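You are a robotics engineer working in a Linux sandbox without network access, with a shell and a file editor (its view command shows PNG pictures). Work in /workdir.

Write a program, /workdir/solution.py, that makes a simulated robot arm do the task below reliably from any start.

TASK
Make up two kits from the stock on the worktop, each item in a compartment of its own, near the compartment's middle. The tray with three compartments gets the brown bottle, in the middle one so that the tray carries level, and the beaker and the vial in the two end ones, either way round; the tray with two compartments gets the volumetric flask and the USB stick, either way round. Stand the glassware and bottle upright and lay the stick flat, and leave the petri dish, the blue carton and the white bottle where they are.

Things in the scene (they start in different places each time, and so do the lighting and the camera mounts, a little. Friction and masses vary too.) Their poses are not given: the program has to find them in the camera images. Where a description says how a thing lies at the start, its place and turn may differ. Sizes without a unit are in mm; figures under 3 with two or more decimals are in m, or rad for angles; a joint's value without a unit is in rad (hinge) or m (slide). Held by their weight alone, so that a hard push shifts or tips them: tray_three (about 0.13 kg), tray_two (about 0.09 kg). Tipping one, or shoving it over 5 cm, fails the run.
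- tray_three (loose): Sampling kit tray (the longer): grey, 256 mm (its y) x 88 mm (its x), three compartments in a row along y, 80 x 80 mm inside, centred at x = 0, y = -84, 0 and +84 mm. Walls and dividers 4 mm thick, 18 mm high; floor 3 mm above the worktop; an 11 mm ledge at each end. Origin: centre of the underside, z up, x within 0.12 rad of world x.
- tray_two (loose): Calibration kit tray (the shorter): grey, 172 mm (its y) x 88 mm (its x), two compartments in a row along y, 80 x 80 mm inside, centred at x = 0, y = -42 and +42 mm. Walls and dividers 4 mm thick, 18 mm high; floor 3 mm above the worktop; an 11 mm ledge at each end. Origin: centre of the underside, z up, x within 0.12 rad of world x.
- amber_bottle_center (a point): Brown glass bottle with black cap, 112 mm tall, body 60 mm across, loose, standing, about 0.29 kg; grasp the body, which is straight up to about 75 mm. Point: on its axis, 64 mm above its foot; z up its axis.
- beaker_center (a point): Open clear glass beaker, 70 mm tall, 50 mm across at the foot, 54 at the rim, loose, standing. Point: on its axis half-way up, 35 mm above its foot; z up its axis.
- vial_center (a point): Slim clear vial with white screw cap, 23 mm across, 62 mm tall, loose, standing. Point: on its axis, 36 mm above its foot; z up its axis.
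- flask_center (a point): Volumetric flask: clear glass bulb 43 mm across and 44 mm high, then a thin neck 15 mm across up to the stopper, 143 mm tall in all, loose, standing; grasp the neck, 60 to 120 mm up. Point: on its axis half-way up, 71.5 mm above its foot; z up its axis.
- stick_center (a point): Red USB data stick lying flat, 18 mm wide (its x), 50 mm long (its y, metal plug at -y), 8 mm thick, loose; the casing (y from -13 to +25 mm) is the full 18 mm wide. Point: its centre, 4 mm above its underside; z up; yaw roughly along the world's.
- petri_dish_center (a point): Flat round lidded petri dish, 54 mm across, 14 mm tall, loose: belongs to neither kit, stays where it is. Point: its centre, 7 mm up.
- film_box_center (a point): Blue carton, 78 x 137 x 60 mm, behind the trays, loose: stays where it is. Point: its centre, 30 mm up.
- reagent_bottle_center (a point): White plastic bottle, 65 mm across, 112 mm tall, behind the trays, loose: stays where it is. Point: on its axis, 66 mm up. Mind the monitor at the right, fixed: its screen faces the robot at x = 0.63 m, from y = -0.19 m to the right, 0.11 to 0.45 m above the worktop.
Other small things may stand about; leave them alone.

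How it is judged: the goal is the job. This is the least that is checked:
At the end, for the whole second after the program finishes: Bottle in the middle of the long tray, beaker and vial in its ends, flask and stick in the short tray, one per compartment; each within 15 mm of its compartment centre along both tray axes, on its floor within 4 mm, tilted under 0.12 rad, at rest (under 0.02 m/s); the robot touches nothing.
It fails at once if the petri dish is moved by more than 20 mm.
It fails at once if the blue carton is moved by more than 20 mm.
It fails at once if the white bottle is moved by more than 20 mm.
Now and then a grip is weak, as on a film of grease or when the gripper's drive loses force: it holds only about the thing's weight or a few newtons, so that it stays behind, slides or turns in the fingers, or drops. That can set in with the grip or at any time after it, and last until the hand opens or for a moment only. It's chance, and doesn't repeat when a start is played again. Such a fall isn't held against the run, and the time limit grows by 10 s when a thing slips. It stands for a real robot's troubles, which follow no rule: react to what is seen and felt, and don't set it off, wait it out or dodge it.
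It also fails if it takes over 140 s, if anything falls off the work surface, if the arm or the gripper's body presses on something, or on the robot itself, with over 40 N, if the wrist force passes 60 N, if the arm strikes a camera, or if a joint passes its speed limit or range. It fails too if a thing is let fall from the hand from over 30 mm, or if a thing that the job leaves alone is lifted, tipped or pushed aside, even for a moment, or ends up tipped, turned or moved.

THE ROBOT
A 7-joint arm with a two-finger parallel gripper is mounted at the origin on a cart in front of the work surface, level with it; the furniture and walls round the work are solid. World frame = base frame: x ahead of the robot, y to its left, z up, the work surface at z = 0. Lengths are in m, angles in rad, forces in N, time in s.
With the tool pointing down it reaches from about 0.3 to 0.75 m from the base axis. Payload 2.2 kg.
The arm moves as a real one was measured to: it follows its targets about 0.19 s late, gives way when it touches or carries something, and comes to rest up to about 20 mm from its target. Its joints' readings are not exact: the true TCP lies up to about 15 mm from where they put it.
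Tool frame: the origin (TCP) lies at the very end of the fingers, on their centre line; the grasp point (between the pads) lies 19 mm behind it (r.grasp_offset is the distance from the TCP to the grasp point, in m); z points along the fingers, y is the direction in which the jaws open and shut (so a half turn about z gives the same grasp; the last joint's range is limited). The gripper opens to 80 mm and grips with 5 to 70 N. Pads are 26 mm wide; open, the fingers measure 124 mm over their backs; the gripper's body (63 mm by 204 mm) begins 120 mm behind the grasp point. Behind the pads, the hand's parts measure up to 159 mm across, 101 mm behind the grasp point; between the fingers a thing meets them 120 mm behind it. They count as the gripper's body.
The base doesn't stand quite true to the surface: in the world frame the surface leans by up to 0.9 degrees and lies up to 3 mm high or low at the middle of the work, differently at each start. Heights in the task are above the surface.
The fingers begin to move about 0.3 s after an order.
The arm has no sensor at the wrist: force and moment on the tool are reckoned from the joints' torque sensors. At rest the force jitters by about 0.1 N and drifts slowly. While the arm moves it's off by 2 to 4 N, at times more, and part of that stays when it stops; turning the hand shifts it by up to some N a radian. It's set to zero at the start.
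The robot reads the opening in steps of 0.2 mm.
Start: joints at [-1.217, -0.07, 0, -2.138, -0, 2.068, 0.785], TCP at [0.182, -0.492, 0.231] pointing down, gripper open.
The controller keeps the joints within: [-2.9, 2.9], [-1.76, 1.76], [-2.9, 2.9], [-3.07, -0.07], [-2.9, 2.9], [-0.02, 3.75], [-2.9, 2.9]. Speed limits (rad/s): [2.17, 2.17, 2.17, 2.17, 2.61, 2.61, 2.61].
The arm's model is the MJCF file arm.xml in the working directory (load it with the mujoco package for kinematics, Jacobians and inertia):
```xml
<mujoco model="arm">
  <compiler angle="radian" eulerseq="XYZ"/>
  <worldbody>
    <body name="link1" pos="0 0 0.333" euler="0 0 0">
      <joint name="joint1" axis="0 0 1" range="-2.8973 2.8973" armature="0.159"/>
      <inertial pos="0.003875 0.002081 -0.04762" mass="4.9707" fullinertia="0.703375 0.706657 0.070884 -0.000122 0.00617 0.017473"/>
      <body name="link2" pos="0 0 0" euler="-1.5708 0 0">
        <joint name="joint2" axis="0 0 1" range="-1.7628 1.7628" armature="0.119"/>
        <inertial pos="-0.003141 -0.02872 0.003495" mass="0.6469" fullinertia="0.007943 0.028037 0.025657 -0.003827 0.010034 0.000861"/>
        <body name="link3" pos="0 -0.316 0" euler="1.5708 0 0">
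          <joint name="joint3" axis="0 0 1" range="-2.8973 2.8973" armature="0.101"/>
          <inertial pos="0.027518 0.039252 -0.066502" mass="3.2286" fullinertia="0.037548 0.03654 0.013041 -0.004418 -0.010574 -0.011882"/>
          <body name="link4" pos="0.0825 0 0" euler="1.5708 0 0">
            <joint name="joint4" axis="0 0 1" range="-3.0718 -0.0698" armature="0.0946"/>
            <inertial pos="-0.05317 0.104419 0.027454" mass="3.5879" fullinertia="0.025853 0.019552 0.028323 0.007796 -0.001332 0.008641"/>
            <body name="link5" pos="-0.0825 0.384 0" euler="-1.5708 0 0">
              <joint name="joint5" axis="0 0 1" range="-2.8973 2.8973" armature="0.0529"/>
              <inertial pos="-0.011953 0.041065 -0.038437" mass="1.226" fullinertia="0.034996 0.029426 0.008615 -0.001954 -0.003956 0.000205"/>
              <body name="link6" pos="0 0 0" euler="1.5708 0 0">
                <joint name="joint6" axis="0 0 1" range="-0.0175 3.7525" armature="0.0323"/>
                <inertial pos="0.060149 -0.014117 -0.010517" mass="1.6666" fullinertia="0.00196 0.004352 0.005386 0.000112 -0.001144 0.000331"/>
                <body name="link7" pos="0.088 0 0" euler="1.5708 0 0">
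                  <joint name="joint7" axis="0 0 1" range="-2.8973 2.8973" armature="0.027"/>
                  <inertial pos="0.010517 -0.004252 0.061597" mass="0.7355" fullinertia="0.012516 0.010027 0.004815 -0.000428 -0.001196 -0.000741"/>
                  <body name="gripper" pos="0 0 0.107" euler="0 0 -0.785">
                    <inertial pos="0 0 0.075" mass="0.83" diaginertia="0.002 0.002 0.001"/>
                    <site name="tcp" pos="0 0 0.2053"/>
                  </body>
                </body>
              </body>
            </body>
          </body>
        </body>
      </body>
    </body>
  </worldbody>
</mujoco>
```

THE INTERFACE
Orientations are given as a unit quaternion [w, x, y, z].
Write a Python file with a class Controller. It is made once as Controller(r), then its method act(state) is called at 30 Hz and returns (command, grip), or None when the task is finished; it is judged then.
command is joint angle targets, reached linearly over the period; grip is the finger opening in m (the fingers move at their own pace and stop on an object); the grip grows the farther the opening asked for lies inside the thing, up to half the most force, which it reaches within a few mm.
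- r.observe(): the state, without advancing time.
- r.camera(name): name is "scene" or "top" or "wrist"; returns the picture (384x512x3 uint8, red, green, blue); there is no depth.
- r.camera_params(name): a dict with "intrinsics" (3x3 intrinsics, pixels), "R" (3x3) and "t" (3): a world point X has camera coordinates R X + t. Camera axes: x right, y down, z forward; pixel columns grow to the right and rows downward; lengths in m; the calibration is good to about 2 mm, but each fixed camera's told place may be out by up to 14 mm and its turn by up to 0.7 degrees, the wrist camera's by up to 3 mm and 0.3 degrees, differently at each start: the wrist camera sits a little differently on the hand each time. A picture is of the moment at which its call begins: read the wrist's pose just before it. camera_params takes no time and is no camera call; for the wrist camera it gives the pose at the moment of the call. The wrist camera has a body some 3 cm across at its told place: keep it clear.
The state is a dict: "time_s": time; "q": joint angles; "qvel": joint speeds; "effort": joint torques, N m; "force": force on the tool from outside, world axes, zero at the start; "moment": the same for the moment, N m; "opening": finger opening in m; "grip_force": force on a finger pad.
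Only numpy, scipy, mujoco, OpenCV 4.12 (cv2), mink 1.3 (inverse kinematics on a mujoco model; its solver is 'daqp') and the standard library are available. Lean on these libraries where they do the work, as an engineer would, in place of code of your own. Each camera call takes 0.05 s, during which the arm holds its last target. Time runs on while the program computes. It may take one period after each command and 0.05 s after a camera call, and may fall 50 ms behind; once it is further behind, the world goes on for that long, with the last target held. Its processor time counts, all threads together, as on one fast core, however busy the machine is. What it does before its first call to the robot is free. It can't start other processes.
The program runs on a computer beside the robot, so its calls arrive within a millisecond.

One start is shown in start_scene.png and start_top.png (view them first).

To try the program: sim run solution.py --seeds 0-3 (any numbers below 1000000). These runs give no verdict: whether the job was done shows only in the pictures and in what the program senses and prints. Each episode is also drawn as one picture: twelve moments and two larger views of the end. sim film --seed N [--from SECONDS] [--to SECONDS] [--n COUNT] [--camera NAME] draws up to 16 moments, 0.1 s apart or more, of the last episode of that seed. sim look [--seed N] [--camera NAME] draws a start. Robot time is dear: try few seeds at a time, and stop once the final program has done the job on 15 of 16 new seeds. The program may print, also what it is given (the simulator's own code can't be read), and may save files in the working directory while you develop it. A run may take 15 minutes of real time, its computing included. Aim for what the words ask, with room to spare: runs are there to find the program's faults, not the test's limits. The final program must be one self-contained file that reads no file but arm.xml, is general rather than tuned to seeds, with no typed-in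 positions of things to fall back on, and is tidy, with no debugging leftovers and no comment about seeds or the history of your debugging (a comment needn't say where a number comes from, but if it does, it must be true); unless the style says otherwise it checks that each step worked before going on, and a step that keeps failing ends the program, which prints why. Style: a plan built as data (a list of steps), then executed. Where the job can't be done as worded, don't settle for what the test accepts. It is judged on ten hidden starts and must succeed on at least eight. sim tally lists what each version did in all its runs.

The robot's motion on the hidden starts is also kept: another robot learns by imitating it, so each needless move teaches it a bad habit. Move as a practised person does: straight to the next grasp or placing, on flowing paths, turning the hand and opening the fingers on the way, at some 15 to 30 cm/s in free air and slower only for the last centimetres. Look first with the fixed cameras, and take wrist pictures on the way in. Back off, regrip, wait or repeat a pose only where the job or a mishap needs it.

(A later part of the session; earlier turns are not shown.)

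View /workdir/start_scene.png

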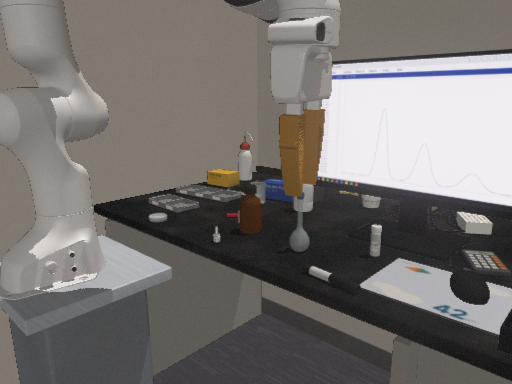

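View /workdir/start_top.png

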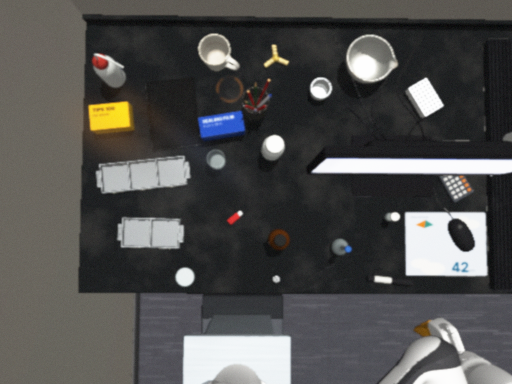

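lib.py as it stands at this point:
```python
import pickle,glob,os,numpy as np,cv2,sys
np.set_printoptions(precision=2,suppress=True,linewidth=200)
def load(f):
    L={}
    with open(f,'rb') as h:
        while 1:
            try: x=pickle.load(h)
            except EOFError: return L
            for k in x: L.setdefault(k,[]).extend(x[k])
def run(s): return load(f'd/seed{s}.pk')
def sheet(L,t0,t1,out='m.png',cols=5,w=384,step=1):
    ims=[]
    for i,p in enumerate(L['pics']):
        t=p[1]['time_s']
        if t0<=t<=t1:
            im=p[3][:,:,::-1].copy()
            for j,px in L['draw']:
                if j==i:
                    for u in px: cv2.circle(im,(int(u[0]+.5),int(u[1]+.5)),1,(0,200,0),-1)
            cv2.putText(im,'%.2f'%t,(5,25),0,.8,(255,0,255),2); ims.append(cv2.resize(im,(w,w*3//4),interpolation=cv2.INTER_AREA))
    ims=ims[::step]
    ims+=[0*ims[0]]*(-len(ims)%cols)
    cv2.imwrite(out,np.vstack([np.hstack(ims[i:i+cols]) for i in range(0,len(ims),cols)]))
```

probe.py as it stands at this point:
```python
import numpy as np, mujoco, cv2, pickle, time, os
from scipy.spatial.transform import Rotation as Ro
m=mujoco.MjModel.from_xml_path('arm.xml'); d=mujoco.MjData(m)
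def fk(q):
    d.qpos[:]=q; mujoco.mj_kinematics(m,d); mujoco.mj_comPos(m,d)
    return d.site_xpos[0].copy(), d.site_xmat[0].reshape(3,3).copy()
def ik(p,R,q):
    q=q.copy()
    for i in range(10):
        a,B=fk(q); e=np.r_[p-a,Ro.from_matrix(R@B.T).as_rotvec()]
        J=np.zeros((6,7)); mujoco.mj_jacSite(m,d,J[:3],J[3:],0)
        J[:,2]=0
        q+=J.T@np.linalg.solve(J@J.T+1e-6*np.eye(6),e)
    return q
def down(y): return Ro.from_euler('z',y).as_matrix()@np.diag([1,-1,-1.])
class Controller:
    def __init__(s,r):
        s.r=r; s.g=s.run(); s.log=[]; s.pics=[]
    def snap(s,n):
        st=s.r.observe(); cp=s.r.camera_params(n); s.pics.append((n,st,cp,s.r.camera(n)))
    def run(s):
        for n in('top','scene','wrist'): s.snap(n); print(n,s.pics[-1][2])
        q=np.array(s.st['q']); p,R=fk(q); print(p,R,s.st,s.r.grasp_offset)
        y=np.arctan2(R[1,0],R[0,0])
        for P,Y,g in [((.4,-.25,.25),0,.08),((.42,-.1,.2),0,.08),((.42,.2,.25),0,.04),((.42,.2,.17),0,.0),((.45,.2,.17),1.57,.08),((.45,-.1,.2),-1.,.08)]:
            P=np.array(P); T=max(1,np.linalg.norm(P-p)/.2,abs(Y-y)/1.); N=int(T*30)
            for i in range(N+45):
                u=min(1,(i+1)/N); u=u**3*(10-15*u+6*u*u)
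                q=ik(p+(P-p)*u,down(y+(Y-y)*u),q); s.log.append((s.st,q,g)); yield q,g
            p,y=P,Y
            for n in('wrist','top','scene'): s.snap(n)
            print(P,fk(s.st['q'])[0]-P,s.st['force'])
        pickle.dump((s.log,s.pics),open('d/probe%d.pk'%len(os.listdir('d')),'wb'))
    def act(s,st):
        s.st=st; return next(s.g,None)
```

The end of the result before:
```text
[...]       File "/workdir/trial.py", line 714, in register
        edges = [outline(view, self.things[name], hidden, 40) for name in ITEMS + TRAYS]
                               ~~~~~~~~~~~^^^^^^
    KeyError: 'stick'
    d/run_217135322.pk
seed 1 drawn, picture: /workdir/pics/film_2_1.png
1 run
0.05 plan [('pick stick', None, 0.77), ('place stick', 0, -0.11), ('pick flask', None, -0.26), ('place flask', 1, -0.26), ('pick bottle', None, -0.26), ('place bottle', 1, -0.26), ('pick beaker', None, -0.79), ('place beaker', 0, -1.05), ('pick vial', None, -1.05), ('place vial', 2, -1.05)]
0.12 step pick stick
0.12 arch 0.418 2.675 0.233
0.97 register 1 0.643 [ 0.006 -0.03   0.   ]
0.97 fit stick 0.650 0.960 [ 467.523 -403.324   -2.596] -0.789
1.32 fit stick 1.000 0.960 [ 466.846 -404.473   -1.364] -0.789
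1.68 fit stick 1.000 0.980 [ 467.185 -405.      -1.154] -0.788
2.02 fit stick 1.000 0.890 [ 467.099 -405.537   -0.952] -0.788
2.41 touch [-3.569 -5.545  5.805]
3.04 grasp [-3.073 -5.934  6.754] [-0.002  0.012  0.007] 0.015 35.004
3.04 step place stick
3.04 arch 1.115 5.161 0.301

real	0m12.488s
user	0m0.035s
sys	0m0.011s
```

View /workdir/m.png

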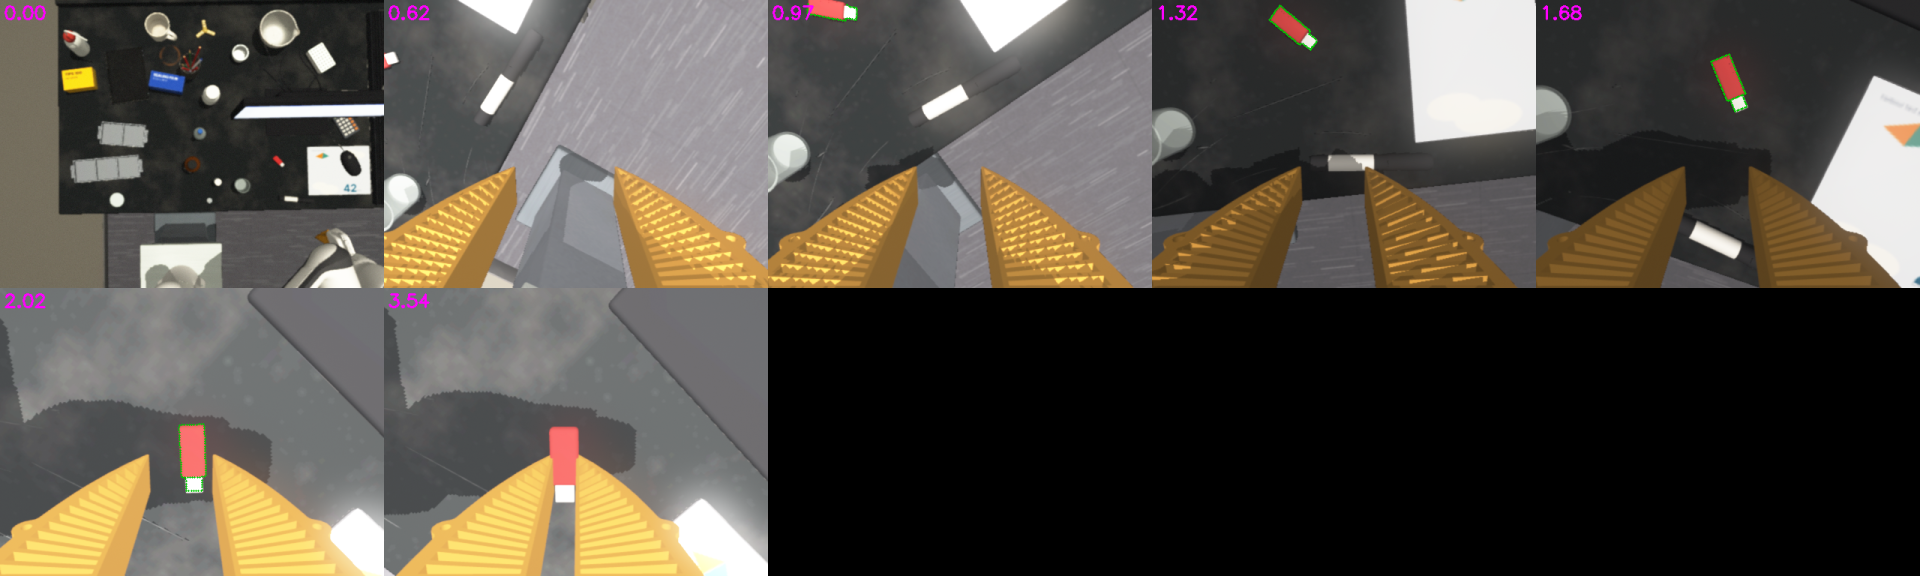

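```bash
cd /workdir; cat >> lib.py <<'E'
def trace(L,t0,t1,step=1):
    from probe import fk,Ro
    T=L['ticks']; ht=np.array([x[3][0] for x in T]); hq=np.array([x[3][1] for x in T])
    for x in T[::step]:
        st=x[0]; t=st['time_s']
        if t0<=t<=t1:
            p,R=fk(st['q']); e,E=fk([np.interp(t-.19,ht,c) for c in hq.T])
            print('%.2f'%t,(p*1e3).round(1),'err',((p-e)*1e3).round(1),(Ro.from_matrix(R@E.T).as_rotvec()*1e3).round(),'F',st['force'].round(1),'op %.1f gf %.1f'%(st['opening']*1e3,st['grip_force']),'trim',(x[5]*1e3).round().astype(int),'%.0fms'%(x[6]*1e3))
E
python -c "
from lib import *
L=run(1); trace(L,0,4,2)
P=pickle.load(open('d/probe0.pk','rb'))[1]
w=[p for p in P if p[0]=='wrist']
cv2.imwrite('m.png',np.vstack([cv2.resize(x[3][200:300,130:350,::-1],None,fx=5,fy=5,interpolation=cv2.INTER_NEAREST) for x in (w[0],w[4],L['pics'][-1])]))
"
```

View /workdir/m.png

```text
0.12 [ 181.1 -490.3  225.7] err [-0.2 -0.1 -1.1] [ 0. -0. -3.] F [-0.1  0.1  0. ] op 80.5 gf 0.0 trim [0 0 0 0 0 0 0] 221ms
0.19 [ 181.1 -490.4  225.7] err [-0.2 -0.1 -1.1] [-0.  0. -3.] F [-0.1  0.1 -0.1] op 80.5 gf 0.0 trim [0 0 0 0 0 0 0] 0ms
0.26 [ 181.1 -490.3  225.7] err [-0.1 -0.  -1.2] [ 0.  0. -3.] F [-0.7  0.6 -0.4] op 80.5 gf 0.0 trim [0 0 0 0 0 0 0] 1ms
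0.33 [ 181.9 -490.4  226.1] err [ 0.6 -0.1 -0.7] [-0. -0.  1.] F [ 1.   1.9 -0.1] op 80.5 gf 0.0 trim [ 0  0  0  0  0 -1  0] 0ms
0.39 [ 185.  -489.8  227.5] err [ 3.3  0.3 -1. ] [-1. -0. 11.] F [-1.7  1.1  0.9] op 80.5 gf 0.0 trim [-1 -1  0  0  0 -1  1] 0ms
0.46 [ 191.4 -487.   227.1] err [ 5.7  1.4 -5.4] [-0. -0. 19.] F [-1.  -0.3  1.1] op 79.3 gf 0.0 trim [-2 -2 -1  1  0 -3  2] 0ms
0.53 [ 200.3 -480.3  223. ] err [ 5.2  4.1 -9.2] [ 8.  3. 25.] F [0.5 0.1 1.5] op 74.3 gf 0.0 trim [-4 -4 -1  3  0 -6  4] 0ms
0.59 [ 211.8 -471.8  215.6] err [  4.1   7.3 -11.8] [18.  8. 27.] F [-1.2  0.   0.6] op 68.0 gf 0.0 trim [-7 -7 -2  7  0 -8  8] 0ms
0.71 [ 236.1 -458.5  199.3] err [  2.2   9.6 -13.6] [26. 12. 17.] F [-0.8  2.  -0.7] op 56.4 gf 0.0 trim [ -9 -11  -3  10   0  -8  10] 0ms
0.78 [ 250.1 -451.9  190.2] err [  2.   10.1 -13.6] [27. 13.  1.] F [ 1.2  3.  -1.3] op 49.9 gf 0.0 trim [-10 -14  -4  12  -1  -7   9] 0ms
0.84 [ 262.9 -447.   182.3] err [  1.8   9.5 -12.6] [25. 13. -8.] F [1.5 0.9 1.9] op 44.2 gf 0.0 trim [-11 -18  -6  14  -1  -7   6] 0ms
0.91 [ 274.7 -443.3  175.7] err [  1.3   8.  -10.8] [ 22.  11. -13.] F [2.2 4.1 0.3] op 42.5 gf 0.0 trim [-12 -21  -7  15  -2  -6   2] 1ms
1.02 [ 294.7 -439.1  167.1] err [ 1.   3.6 -5.3] [ 11.   3. -17.] F [0.9 3.3 0.9] op 42.0 gf 0.0 trim [-12 -25  -9  17  -3  -6  -5] 17ms
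1.09 [ 306.9 -437.4  163.4] err [ 2.   0.5 -1.2] [  1.  -4. -12.] F [ 2.4  2.8 -0.4] op 42.0 gf 0.0 trim [-11 -25 -11  17  -4  -6  -7] 0ms
1.16 [ 318.4 -435.2  160.2] err [ 2.5 -1.8  3.3] [ -7. -10. -16.] F [1.3 3.8 0.3] op 42.0 gf 0.0 trim [ -9 -25 -12  17  -5  -7 -10] 0ms
1.23 [ 330.7 -434.6  157.9] err [ 3.8 -5.9  8.6] [-16. -17. -13.] F [0.2 5.  1. ] op 42.0 gf 0.0 trim [ -8 -23 -13  16  -6  -9 -12] 0ms
1.29 [ 343.3 -435.1  155.3] err [ 3.9 -5.3 14.1] [-22. -24. -11.] F [0.8 5.  2.4] op 42.0 gf 0.0 trim [ -5 -17 -15  15  -7 -11 -13] 1ms
1.41 [ 364.7 -433.7  145.4] err [ 3.9 -4.1 18.3] [-25. -27.  -2.] F [1.2 4.3 0.6] op 42.0 gf 0.0 trim [ -3  -7 -17  17  -9 -13 -14] 0ms
1.48 [ 376.5 -430.6  136.1] err [ 3.8 -3.4 17.1] [-22. -25.  -4.] F [2.  5.6 2.7] op 42.0 gf 0.0 trim [ -2   0 -18  19 -10 -14 -13] 1ms
1.54 [ 387.8 -426.8  125.2] err [ 3.2 -3.4 14.3] [-17. -21.  -4.] F [3.  4.9 1.1] op 42.0 gf 0.0 trim [ -1   6 -19  20 -11 -15 -13] 1ms
1.61 [ 399.  -422.7  113. ] err [ 2.  -2.3 10.6] [-12. -16.  -3.] F [0.9 7.2 0.3] op 42.0 gf 0.0 trim [  0  11 -19  21 -12 -16 -13] 0ms
1.73 [ 419.7 -414.8   89.5] err [ 0.4 -0.4  3.3] [-4. -8. -1.] F [0.9 6.6 1. ] op 42.0 gf 0.0 trim [  1  16 -20  23 -13 -17 -13] 15ms
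1.79 [ 432.6 -409.9   75.1] err [-0.4  0.4 -0.1] [-2. -3.  0.] F [-0.6  8.2 -0.2] op 42.0 gf 0.0 trim [  2  17 -20  25 -13 -19 -12] 1ms
1.86 [ 444.7 -404.7   60.9] err [-1.6  1.2 -2.3] [ 1.  1. -8.] F [-0.7  7.5  1.7] op 42.0 gf 0.0 trim [  2  17 -21  26 -13 -20 -14] 0ms
1.93 [ 455.  -401.2   47.2] err [-2.8  1.2 -3.8] [  2.   4. -15.] F [2.7 9.9 1.1] op 42.0 gf 0.0 trim [  2  16 -20  27 -13 -21 -16] 0ms
1.99 [ 462.  -400.    34.3] err [-3.9  0.9 -5.4] [  2.   7. -18.] F [1.1 8.  1.6] op 42.0 gf 0.0 trim [  1  15 -19  29 -13 -22 -21] 0ms
2.11 [ 465.6 -402.1   15.1] err [-4.1 -0.8 -8.6] [  3.  13. -15.] F [2.3 6.5 1.4] op 42.0 gf 0.0 trim [  0  11 -17  28 -11 -22 -26] 0ms
2.17 [ 464.5 -404.3    6.7] err [ -5.4  -2.6 -10.4] [ 4. 17. -7.] F [ 0.1  7.4 -2.1] op 42.0 gf 0.0 trim [  0   7 -16  26 -10 -22 -28] 0ms
2.24 [ 464.8 -405.5    4.7] err [-5.2 -3.6 -7.3] [ 4. 18.  1.] F [-3.9 14.5 13.9] op 42.0 gf 6.7 trim [  0   2 -14  24  -9 -20 -28] 0ms
2.31 [ 466.2 -407.2    6.4] err [-3.8 -5.  -1.7] [ 1. 14.  5.] F [-0.8  7.7  0.5] op 42.0 gf 0.0 trim [ -1   0 -12  20  -7 -17 -27] 1ms
2.38 [ 466.2 -408.2    5.3] err [-3.7 -5.7  0.1] [-1. 13.  6.] F [-0.2 10.1  3.9] op 42.0 gf 2.3 trim [ -1  -2 -10  17  -6 -13 -26] 0ms
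2.44 [ 466.4 -408.3    4.9] err [-3.5 -5.7  2. ] [-1. 13.  7.] F [-1.7 12.4  8.3] op 42.0 gf 4.0 trim [ -1  -2 -10  17  -6 -13 -26] 0ms
2.51 [ 466.5 -408.3    5. ] err [-3.5 -5.7  4.1] [-2. 13.  7.] F [-2.5 12.3  6.6] op 42.0 gf 3.9 trim [ -1  -2 -10  17  -6 -13 -26] 0ms
2.58 [ 466.7 -408.5    5.7] err [-3.2 -5.8  6.8] [-2. 12.  7.] F [-0.5  9.5  1.5] op 42.0 gf 0.8 trim [ -1  -2 -10  17  -6 -13 -26] 0ms
2.64 [ 466.8 -408.6    5.7] err [-3.2 -5.9 -0.1] [-2. 12.  7.] F [-0.2  9.4  0.9] op 42.0 gf 0.8 trim [ -1  -2 -10  17  -6 -13 -26] 0ms
2.71 [ 466.8 -408.6    5.7] err [-3.2 -5.9 -0.1] [-2. 12.  7.] F [-0.4  9.4  0.8] op 42.0 gf 0.8 trim [ -1  -2 -10  17  -6 -13 -26] 0ms
2.77 [ 466.9 -408.6    5.8] err [-3.1 -5.9 -0.1] [-2. 12.  7.] F [-0.5  8.2 -0.4] op 38.6 gf 0.3 trim [ -1  -2 -10  17  -6 -13 -26] 0ms
2.84 [ 466.9 -408.7    5.8] err [-3.1 -6.  -0. ] [-2. 12.  7.] F [-0.6  8.6 -0.6] op 32.8 gf 0.2 trim [ -1  -2 -10  17  -6 -13 -26] 0ms
2.91 [ 466.8 -408.7    5.8] err [-3.1 -6.  -0.1] [-2. 12.  7.] F [-0.9  8.5 -0.7] op 26.2 gf 0.1 trim [ -1  -2 -10  17  -6 -13 -26] 0ms
2.98 [ 466.8 -408.6    5.8] err [-3.1 -5.9 -0.1] [-2. 12.  7.] F [-1.2  8.4 -0.8] op 19.7 gf 0.1 trim [ -1  -2 -10  17  -6 -13 -26] 0ms
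3.04 [ 466.9 -408.7    5.8] err [-3.1 -5.9 -0.1] [-2. 12.  7.] F [-1.   8.4 -0.2] op 15.1 gf 35.0 trim [ -1  -3  -9  16  -5 -12 -25] 29ms
3.11 [ 466.9 -408.6    5.8] err [-3.1 -5.9 -0.1] [-2. 12.  7.] F [-1.1  8.4 -0.2] op 15.1 gf 35.0 trim [ -2  -4  -7  13  -4  -9 -23] 0ms
3.17 [ 466.9 -408.7    5.9] err [-3.  -6.   0.1] [-3. 11.  7.] F [-1.   8.3 -0.5] op 15.1 gf 35.0 trim [ -2  -6  -5   9  -2  -6 -22] 0ms
3.24 [ 467.3 -409.     6.9] err [-2.6 -6.3  0.5] [-4. 10.  7.] F [-0.2  8.3 -2.5] op 15.1 gf 35.0 trim [ -3  -7  -3   6  -1  -3 -20] 0ms
3.31 [ 468.1 -409.7    9.7] err [-1.9 -7.  -0.5] [-6.  8.  7.] F [-1.5  7.7 -1.4] op 15.1 gf 35.0 trim [ -3  -9  -1   3   0  -1 -18] 1ms
3.38 [ 469.1 -410.3   15.5] err [-0.8 -7.6  0.1] [-8.  5.  7.] F [ 0.1  7.6 -2.2] op 15.1 gf 35.0 trim [ -4 -11   1   0   2   0 -17] 0ms
3.44 [ 471.2 -411.3   25.9] err [ 1.2 -8.6 -0.1] [-10.   1.   8.] F [-1.6  5.9 -1.2] op 15.1 gf 35.0 trim [ -4 -14   3  -4   3   1 -15] 0ms
3.51 [ 474.  -412.5   41.4] err [ 4.  -9.8  0.9] [-13.  -3.   9.] F [-0.3  9.1 -1.3] op 15.1 gf 35.0 trim [ -5 -18   5 -11   5   1 -13] 0ms
```

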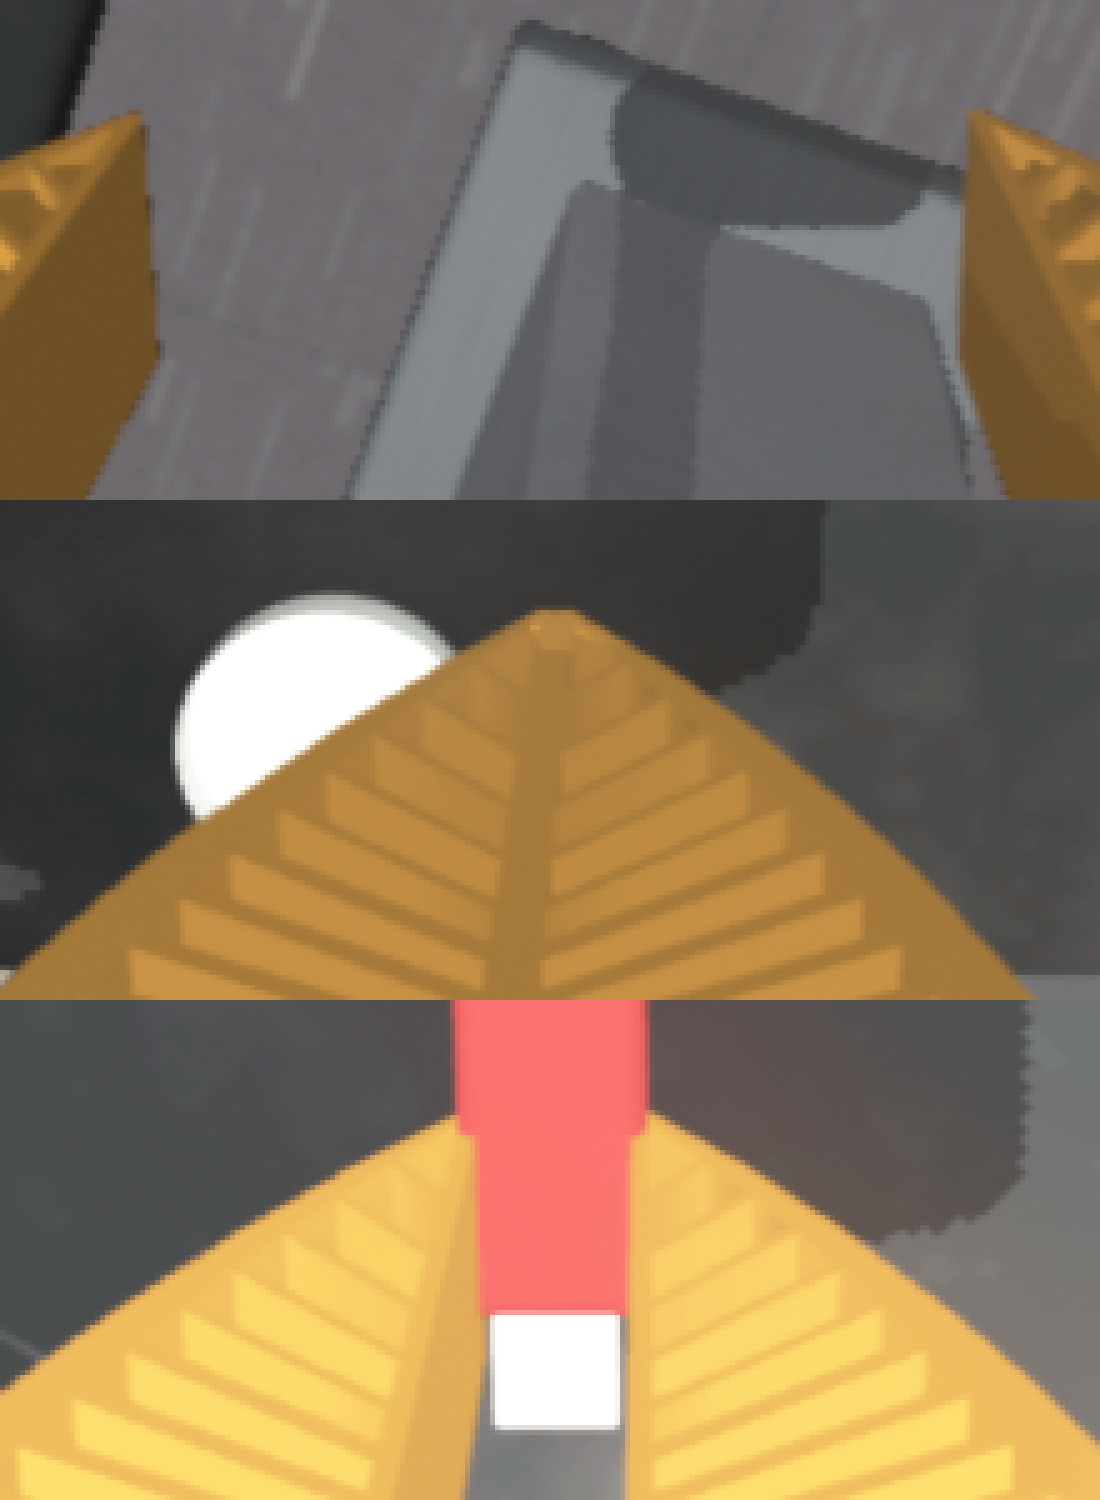

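```bash
cd /workdir; cp d/seed1.pk d/first.pk; python -c "
from lib import *
L=run(1);T=L['ticks']; ht=np.array([x[3][0] for x in T]); hq=np.array([x[3][1] for x in T])
for x in T[::3]:
  t=x[0]['time_s']; e=np.array([np.interp(t-.19,ht,c) for c in hq.T]); print('%.2f %.3f'%(t,x[3][0]-t),((x[0]['q']-e)*1e3).round().astype(int),x[0]['qvel'],(e[[2,4]]*1e3).round())
"; which gcc cc
```

```text
0.12 0.033 [ 0  1  0 -2  0  3  3] [ 0. -0. -0. -0.  0. -0. -0.] [ 0. -0.]
0.23 0.033 [ 0  1  0 -2  0  3  3] [-0.  0.  0. -0. -0.  0.  0.] [ 0. -0.]
0.33 0.033 [ 1  1  0 -1  0  2  0] [ 0.04 -0.    0.01  0.04 -0.   -0.02 -0.1 ] [ 0. -0.]
0.42 0.033 [ 7  4  2 -3  0  9 -6] [ 0.16  0.01  0.04 -0.01  0.   -0.01 -0.19] [ 1. -0.]
0.53 0.033 [  9  10   3 -11   0  12 -12] [ 0.33  0.07  0.04 -0.12 -0.    0.01 -0.36] [ 3. -0.]
0.68 0.033 [  8  15   4 -12   1   0  -7] [ 0.45  0.18  0.01 -0.17 -0.    0.3  -0.72] [ 6. -1.]
0.78 0.033 [  5  17   6 -10   2  -3  10] [ 0.39  0.2   0.02 -0.11  0.    0.31 -0.75] [ 6. -2.]
0.88 0.033 [ 5 16  5 -8  3 -3 20] [ 0.34  0.19 -0.   -0.06 -0.    0.32 -0.96] [ 8. -3.]
1.02 0.033 [-4  8  8 -2  4 -1 18] [ 0.31  0.17 -0.01  0.    0.    0.33 -1.14] [ 5. -4.]
1.12 0.033 [-7 -1  8  0  5  5 14] [ 0.3   0.14 -0.    0.    0.    0.3  -1.03] [ 5. -5.]
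1.23 0.033 [ -8 -10   5   6   5   7   7] [ 0.27  0.24 -0.    0.17 -0.    0.25 -1.17] [ 7. -5.]
1.38 0.033 [ -9 -37   7  -8   5   7   3] [ 0.27  0.4  -0.01  0.25 -0.01  0.17 -1.22] [ 5. -5.]
1.48 0.033 [ -7 -35   6  -7   4   5   1] [ 0.29  0.46 -0.    0.22 -0.03  0.17 -1.05] [ 6. -6.]
1.57 0.033 [ -3 -25   2  -5   5   3  -1] [ 0.3   0.54 -0.02  0.25 -0.    0.19 -1.12] [10. -7.]
1.73 0.033 [-3 -9  3 -7  3  5 -2] [ 0.32  0.61 -0.01  0.31 -0.02  0.22 -1.1 ] [ 8. -6.]
1.82 0.033 [-2 -2  2 -7 -1  6  6] [ 0.3   0.61  0.    0.33 -0.04  0.22 -0.81] [ 8. -6.]
1.93 0.033 [ 2  3 -3 -7  0  4 13] [ 0.25  0.57 -0.06  0.32  0.    0.21 -0.62] [11. -7.]
2.08 0.033 [ 3 14 -6  1 -5  1 22] [ 0.04  0.39 -0.05  0.17  0.    0.17 -0.24] [ 3. -2.]
2.17 0.033 [ 2 23 -8 11 -6 -3  7] [-0.    0.24 -0.06  0.09 -0.    0.12 -0.15] [ 0. -0.]
2.27 0.033 [  2  14  -9  16  -7 -15  -4] [-0.   -0.01 -0.01  0.05  0.01  0.03 -0.06] [ 0. -0.]
2.38 0.033 [  2   7 -10  16  -7 -18  -8] [-0.    0.04 -0.   -0.   -0.    0.06 -0.03] [ 0. -0.]
2.48 0.033 [  2   2 -10  15  -7 -22  -8] [ 0.  0.  0.  0.  0. -0.  0.] [-0. -0.]
2.58 0.033 [  2  -6 -10  14  -7 -28  -8] [-0.   -0.01 -0.    0.   -0.    0.   -0.  ] [-0. -0.]
2.67 0.033 [  3   8 -10  15  -7 -15  -8] [-0.  0.  0. -0. -0. -0. -0.] [-0. -0.]
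2.77 0.033 [  2   8 -10  16  -7 -15  -8] [ 0. -0. -0. -0. -0. -0.  0.] [-0. -0.]
2.88 0.033 [  3   8 -10  16  -7 -15  -8] [ 0.  0.  0. -0. -0. -0. -0.] [-0. -0.]
2.98 0.033 [  2   8 -10  16  -7 -15  -8] [ 0.  0.  0.  0. -0. -0.  0.] [-0. -0.]
3.08 0.033 [  3   8 -10  16  -7 -15  -8] [-0. -0.  0. -0.  0. -0.  0.] [-0. -0.]
3.17 0.033 [  2   8 -10  16  -7 -15  -8] [-0.   -0.01 -0.    0.   -0.    0.   -0.  ] [-0. -0.]
3.27 0.033 [  2   9 -10  16  -7 -11  -8] [-0.   -0.07 -0.   -0.   -0.   -0.02  0.  ] [ 0. -0.]
3.38 0.033 [  3  10 -10  17  -7  -6  -8] [-0.   -0.2   0.01  0.02 -0.   -0.16  0.  ] [ 0. -0.]
3.48 0.033 [ 3 14 -8 22 -7  0 -8] [-0.   -0.36  0.02  0.1   0.   -0.38  0.  ] [ 0. -0.]
which: no gcc in (/usr/local/sbin:/usr/local/bin:/usr/sbin:/usr/bin:/sbin:/bin)
which: no cc in (/usr/local/sbin:/usr/local/bin:/usr/sbin:/usr/bin:/sbin:/bin)
```

```bash
cd /workdir; python - <<'E'
s=open('probe.py').read()
a=s.index('    def run(s):'); b=s.index('    def act(')
s=s[:a]+'''    def run(s):
        q=np.array(s.st['q']); p,R=fk(q); y=np.arctan2(R[1,0],R[0,0]); rg=np.random.default_rng(0)
        for P in [(.38,.05,.32),(.56,.1,.32)]:
            P=np.array(P)
            for i in range(90):
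                u=(i+1)/90; u=u**3*(10-15*u+6*u*u)
                q=ik(p+(P-p)*u,down(y-y*u),q); s.log.append((s.st,q,.08)); yield q,.08
            p,y=P,0
            w=2*np.pi*np.array([.22,.55,1.2])*rg.uniform(.75,1.25,(7,3)); ph=rg.uniform(0,6.3,(7,3)); A=np.outer([1,.8,1,1,1.5,1.3,2],[.075,.035,.012])
            for i in range(360):
                t=i/30; env=min(1,t,12-t); c=q+env*(A*np.sin(w*t+ph)).sum(1); s.log.append((s.st,c,.08)); yield c,.08
        pickle.dump((s.log,s.pics),open('d/ident.pk','wb'))
'''+s[b:]
open('probe2.py','w').write(s)
E
sim run probe2.py --seeds 2
cat > a4.py <<'E'
from probe import *
from scipy.signal import lfilter
np.set_printoptions(precision=2,suppress=True,linewidth=160)
log,_=pickle.load(open('d/ident.pk','rb'))
t=np.array([l[0]['time_s'] for l in log]); q=np.array([l[0]['q'] for l in log]); v=np.array([l[0]['qvel'] for l in log]); c=np.array([l[1] for l in log])
a=np.gradient(v,t,axis=0); Js=[];Y=[]
for x,vv,aa in zip(q,v,a):
    d.qpos[:]=x; d.qvel[:]=0; mujoco.mj_forward(m,d); g=d.qfrc_bias.copy(); d.qvel[:]=vv; mujoco.mj_forward(m,d)
    J=np.zeros((6,7)); mujoco.mj_jacBody(m,d,J[:3],J[3:],m.body('gripper').id) if os.environ.get('B') else mujoco.mj_jacSite(m,d,J[:3],J[3:],0); Js.append(J); r=np.zeros(7); mujoco.mj_mulM(m,d,r,aa); Y.append(r+d.qfrc_bias-g)
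Js=np.array(Js);Y=np.array(Y); tf=np.arange(0,t[-1],.002)
cf=np.array([np.interp(tf,t+1/30,x) for x in c.T]).T
k=abs(v)>.03; k=k&np.roll(k,1,0)&np.roll(k,-1,0)
jj=lambda s,x:np.einsum('nki,nkj,nj->ni',Js[:,s],Js[:,s],x)[...,None]
dg=lambda x:x[:,:,None]*np.eye(7)
res=[]
for tau in(1e-4,.02,.04,.06,.08):
  al=np.exp(-.002/tau); cc=lfilter([1-al],[1,-al],cf-cf[0],axis=0)+cf[0]
  for dl in np.arange(0,.13,.01):
    e=np.array([np.interp(t-dl,tf,x) for x in cc.T]).T-q
    A=np.concatenate([dg(e),dg(-v),dg(-np.sign(v)),dg(v*0+1),jj(slice(0,3),e),jj(slice(3,6),e),jj(slice(0,3),-v),jj(slice(3,6),-v),Js[:,2,:,None]],2)
    x=np.linalg.lstsq(A[k],Y[k],rcond=None)[0]; r=(A@x-Y)*k; res.append((r.std(),tau,dl,x,r.std(0)))
res.sort(key=lambda r:r[0])
for r in res[:5]: print(r[:3],r[4],'\n',r[3][:28].reshape(4,7),r[3][28:])
print((Y*k).std(0))
E
python a4.py; B=1 python a4.py | head -10
```

```text
seed 2: ran (31.3 s)
  peaks (forces smoothed over 0.04 s; joint_speed as a share of its limit): {'wrist_N': 1.87, 'joint_speed': 0.46}
seed 2 drawn, picture: /workdir/pics/film_3_2.png
1 run
(np.float64(0.2049840038773883), 0.0001, np.float64(0.05)) [0.31 0.19 0.29 0.23 0.12 0.08 0.08] 
 [[48.79 46.21 47.76 25.43 44.28 33.51  5.73]
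 [ 7.41  8.79  5.12  7.56  5.69  4.46  1.18]
 [ 0.57  0.82  0.68  0.6   1.22  0.98  0.3 ]
 [ 0.05  0.67  0.02 -0.39 -0.16 -0.33  0.05]] [225.85  15.57  23.01   1.86  -2.14]
(np.float64(0.20500168710358171), 0.0001, np.float64(0.04)) [0.3  0.2  0.28 0.22 0.13 0.1  0.09] 
 [[44.97 42.06 44.51 21.78 29.02 29.45  4.22]
 [ 7.38  8.37  4.88  6.77  4.01  4.3   1.  ]
 [ 0.51  0.73  0.66  0.54  0.94  0.86  0.25]
 [ 0.05  0.66  0.01 -0.41 -0.12 -0.3   0.04]] [203.77  13.63  22.45   1.71  -1.78]
(np.float64(0.20521045412145789), 0.02, np.float64(0.03)) [0.31 0.2  0.29 0.23 0.12 0.09 0.08] 
 [[48.17 45.53 47.26 24.71 40.75 32.84  5.44]
 [ 7.39  8.69  5.04  7.39  5.26  4.41  1.14]
 [ 0.56  0.81  0.68  0.59  1.15  0.96  0.29]
 [ 0.05  0.67  0.02 -0.4  -0.15 -0.32  0.05]] [221.74  15.2   22.71   1.82  -2.06]
(np.float64(0.20636834189988856), 0.02, np.float64(0.02)) [0.3  0.21 0.28 0.22 0.14 0.1  0.09] 
 [[44.35 41.45 44.06 21.06 25.91 28.71  3.88]
 [ 7.35  8.28  4.78  6.59  3.58  4.23  0.95]
 [ 0.49  0.72  0.66  0.53  0.88  0.84  0.24]
 [ 0.05  0.66  0.01 -0.42 -0.12 -0.3   0.04]] [199.66  13.23  22.07   1.66  -1.71]
(np.float64(0.2071283815301977), 0.04, np.float64(0.01)) [0.31 0.2  0.28 0.23 0.13 0.09 0.09] 
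 [[47.2  44.49 46.5  23.27 32.99 31.53  4.8 ]
 [ 7.29  8.48  4.81  7.01  4.2   4.25  1.05]
 [ 0.54  0.78  0.67  0.56  1.02  0.92  0.27]
 [ 0.05  0.68  0.01 -0.41 -0.14 -0.31  0.04]] [213.84  14.4   21.69   1.68  -1.91]
[0.71 0.76 0.69 0.44 0.06 0.07 0.02]
(np.float64(0.051056472451271026), 0.04, np.float64(0.03)) [0.05 0.1  0.04 0.04 0.02 0.02 0.01] 
 [[36.88 32.49 46.21 23.9  30.54 23.6   8.94]
 [ 4.66  7.29  5.21  5.77  2.86  2.11  1.14]
 [ 0.75  0.99  0.7   0.79  0.74  0.61  0.34]
 [ 0.11  0.39  0.04  0.01 -0.09 -0.08  0.05]] [395.22  14.33  35.41   1.82  -3.97]
(np.float64(0.05167617871004603), 0.02, np.float64(0.05)) [0.06 0.11 0.03 0.05 0.02 0.02 0.01] 
 [[37.81 33.28 48.27 25.16 32.52 24.19  9.29]
 [ 4.69  7.48  5.53  6.07  3.09  2.15  1.18]
 [ 0.78  1.03  0.73  0.82  0.78  0.63  0.36]
 [ 0.11  0.38  0.05  0.03 -0.09 -0.08  0.05]] [411.23  15.06  37.36   1.92  -4.18]
```

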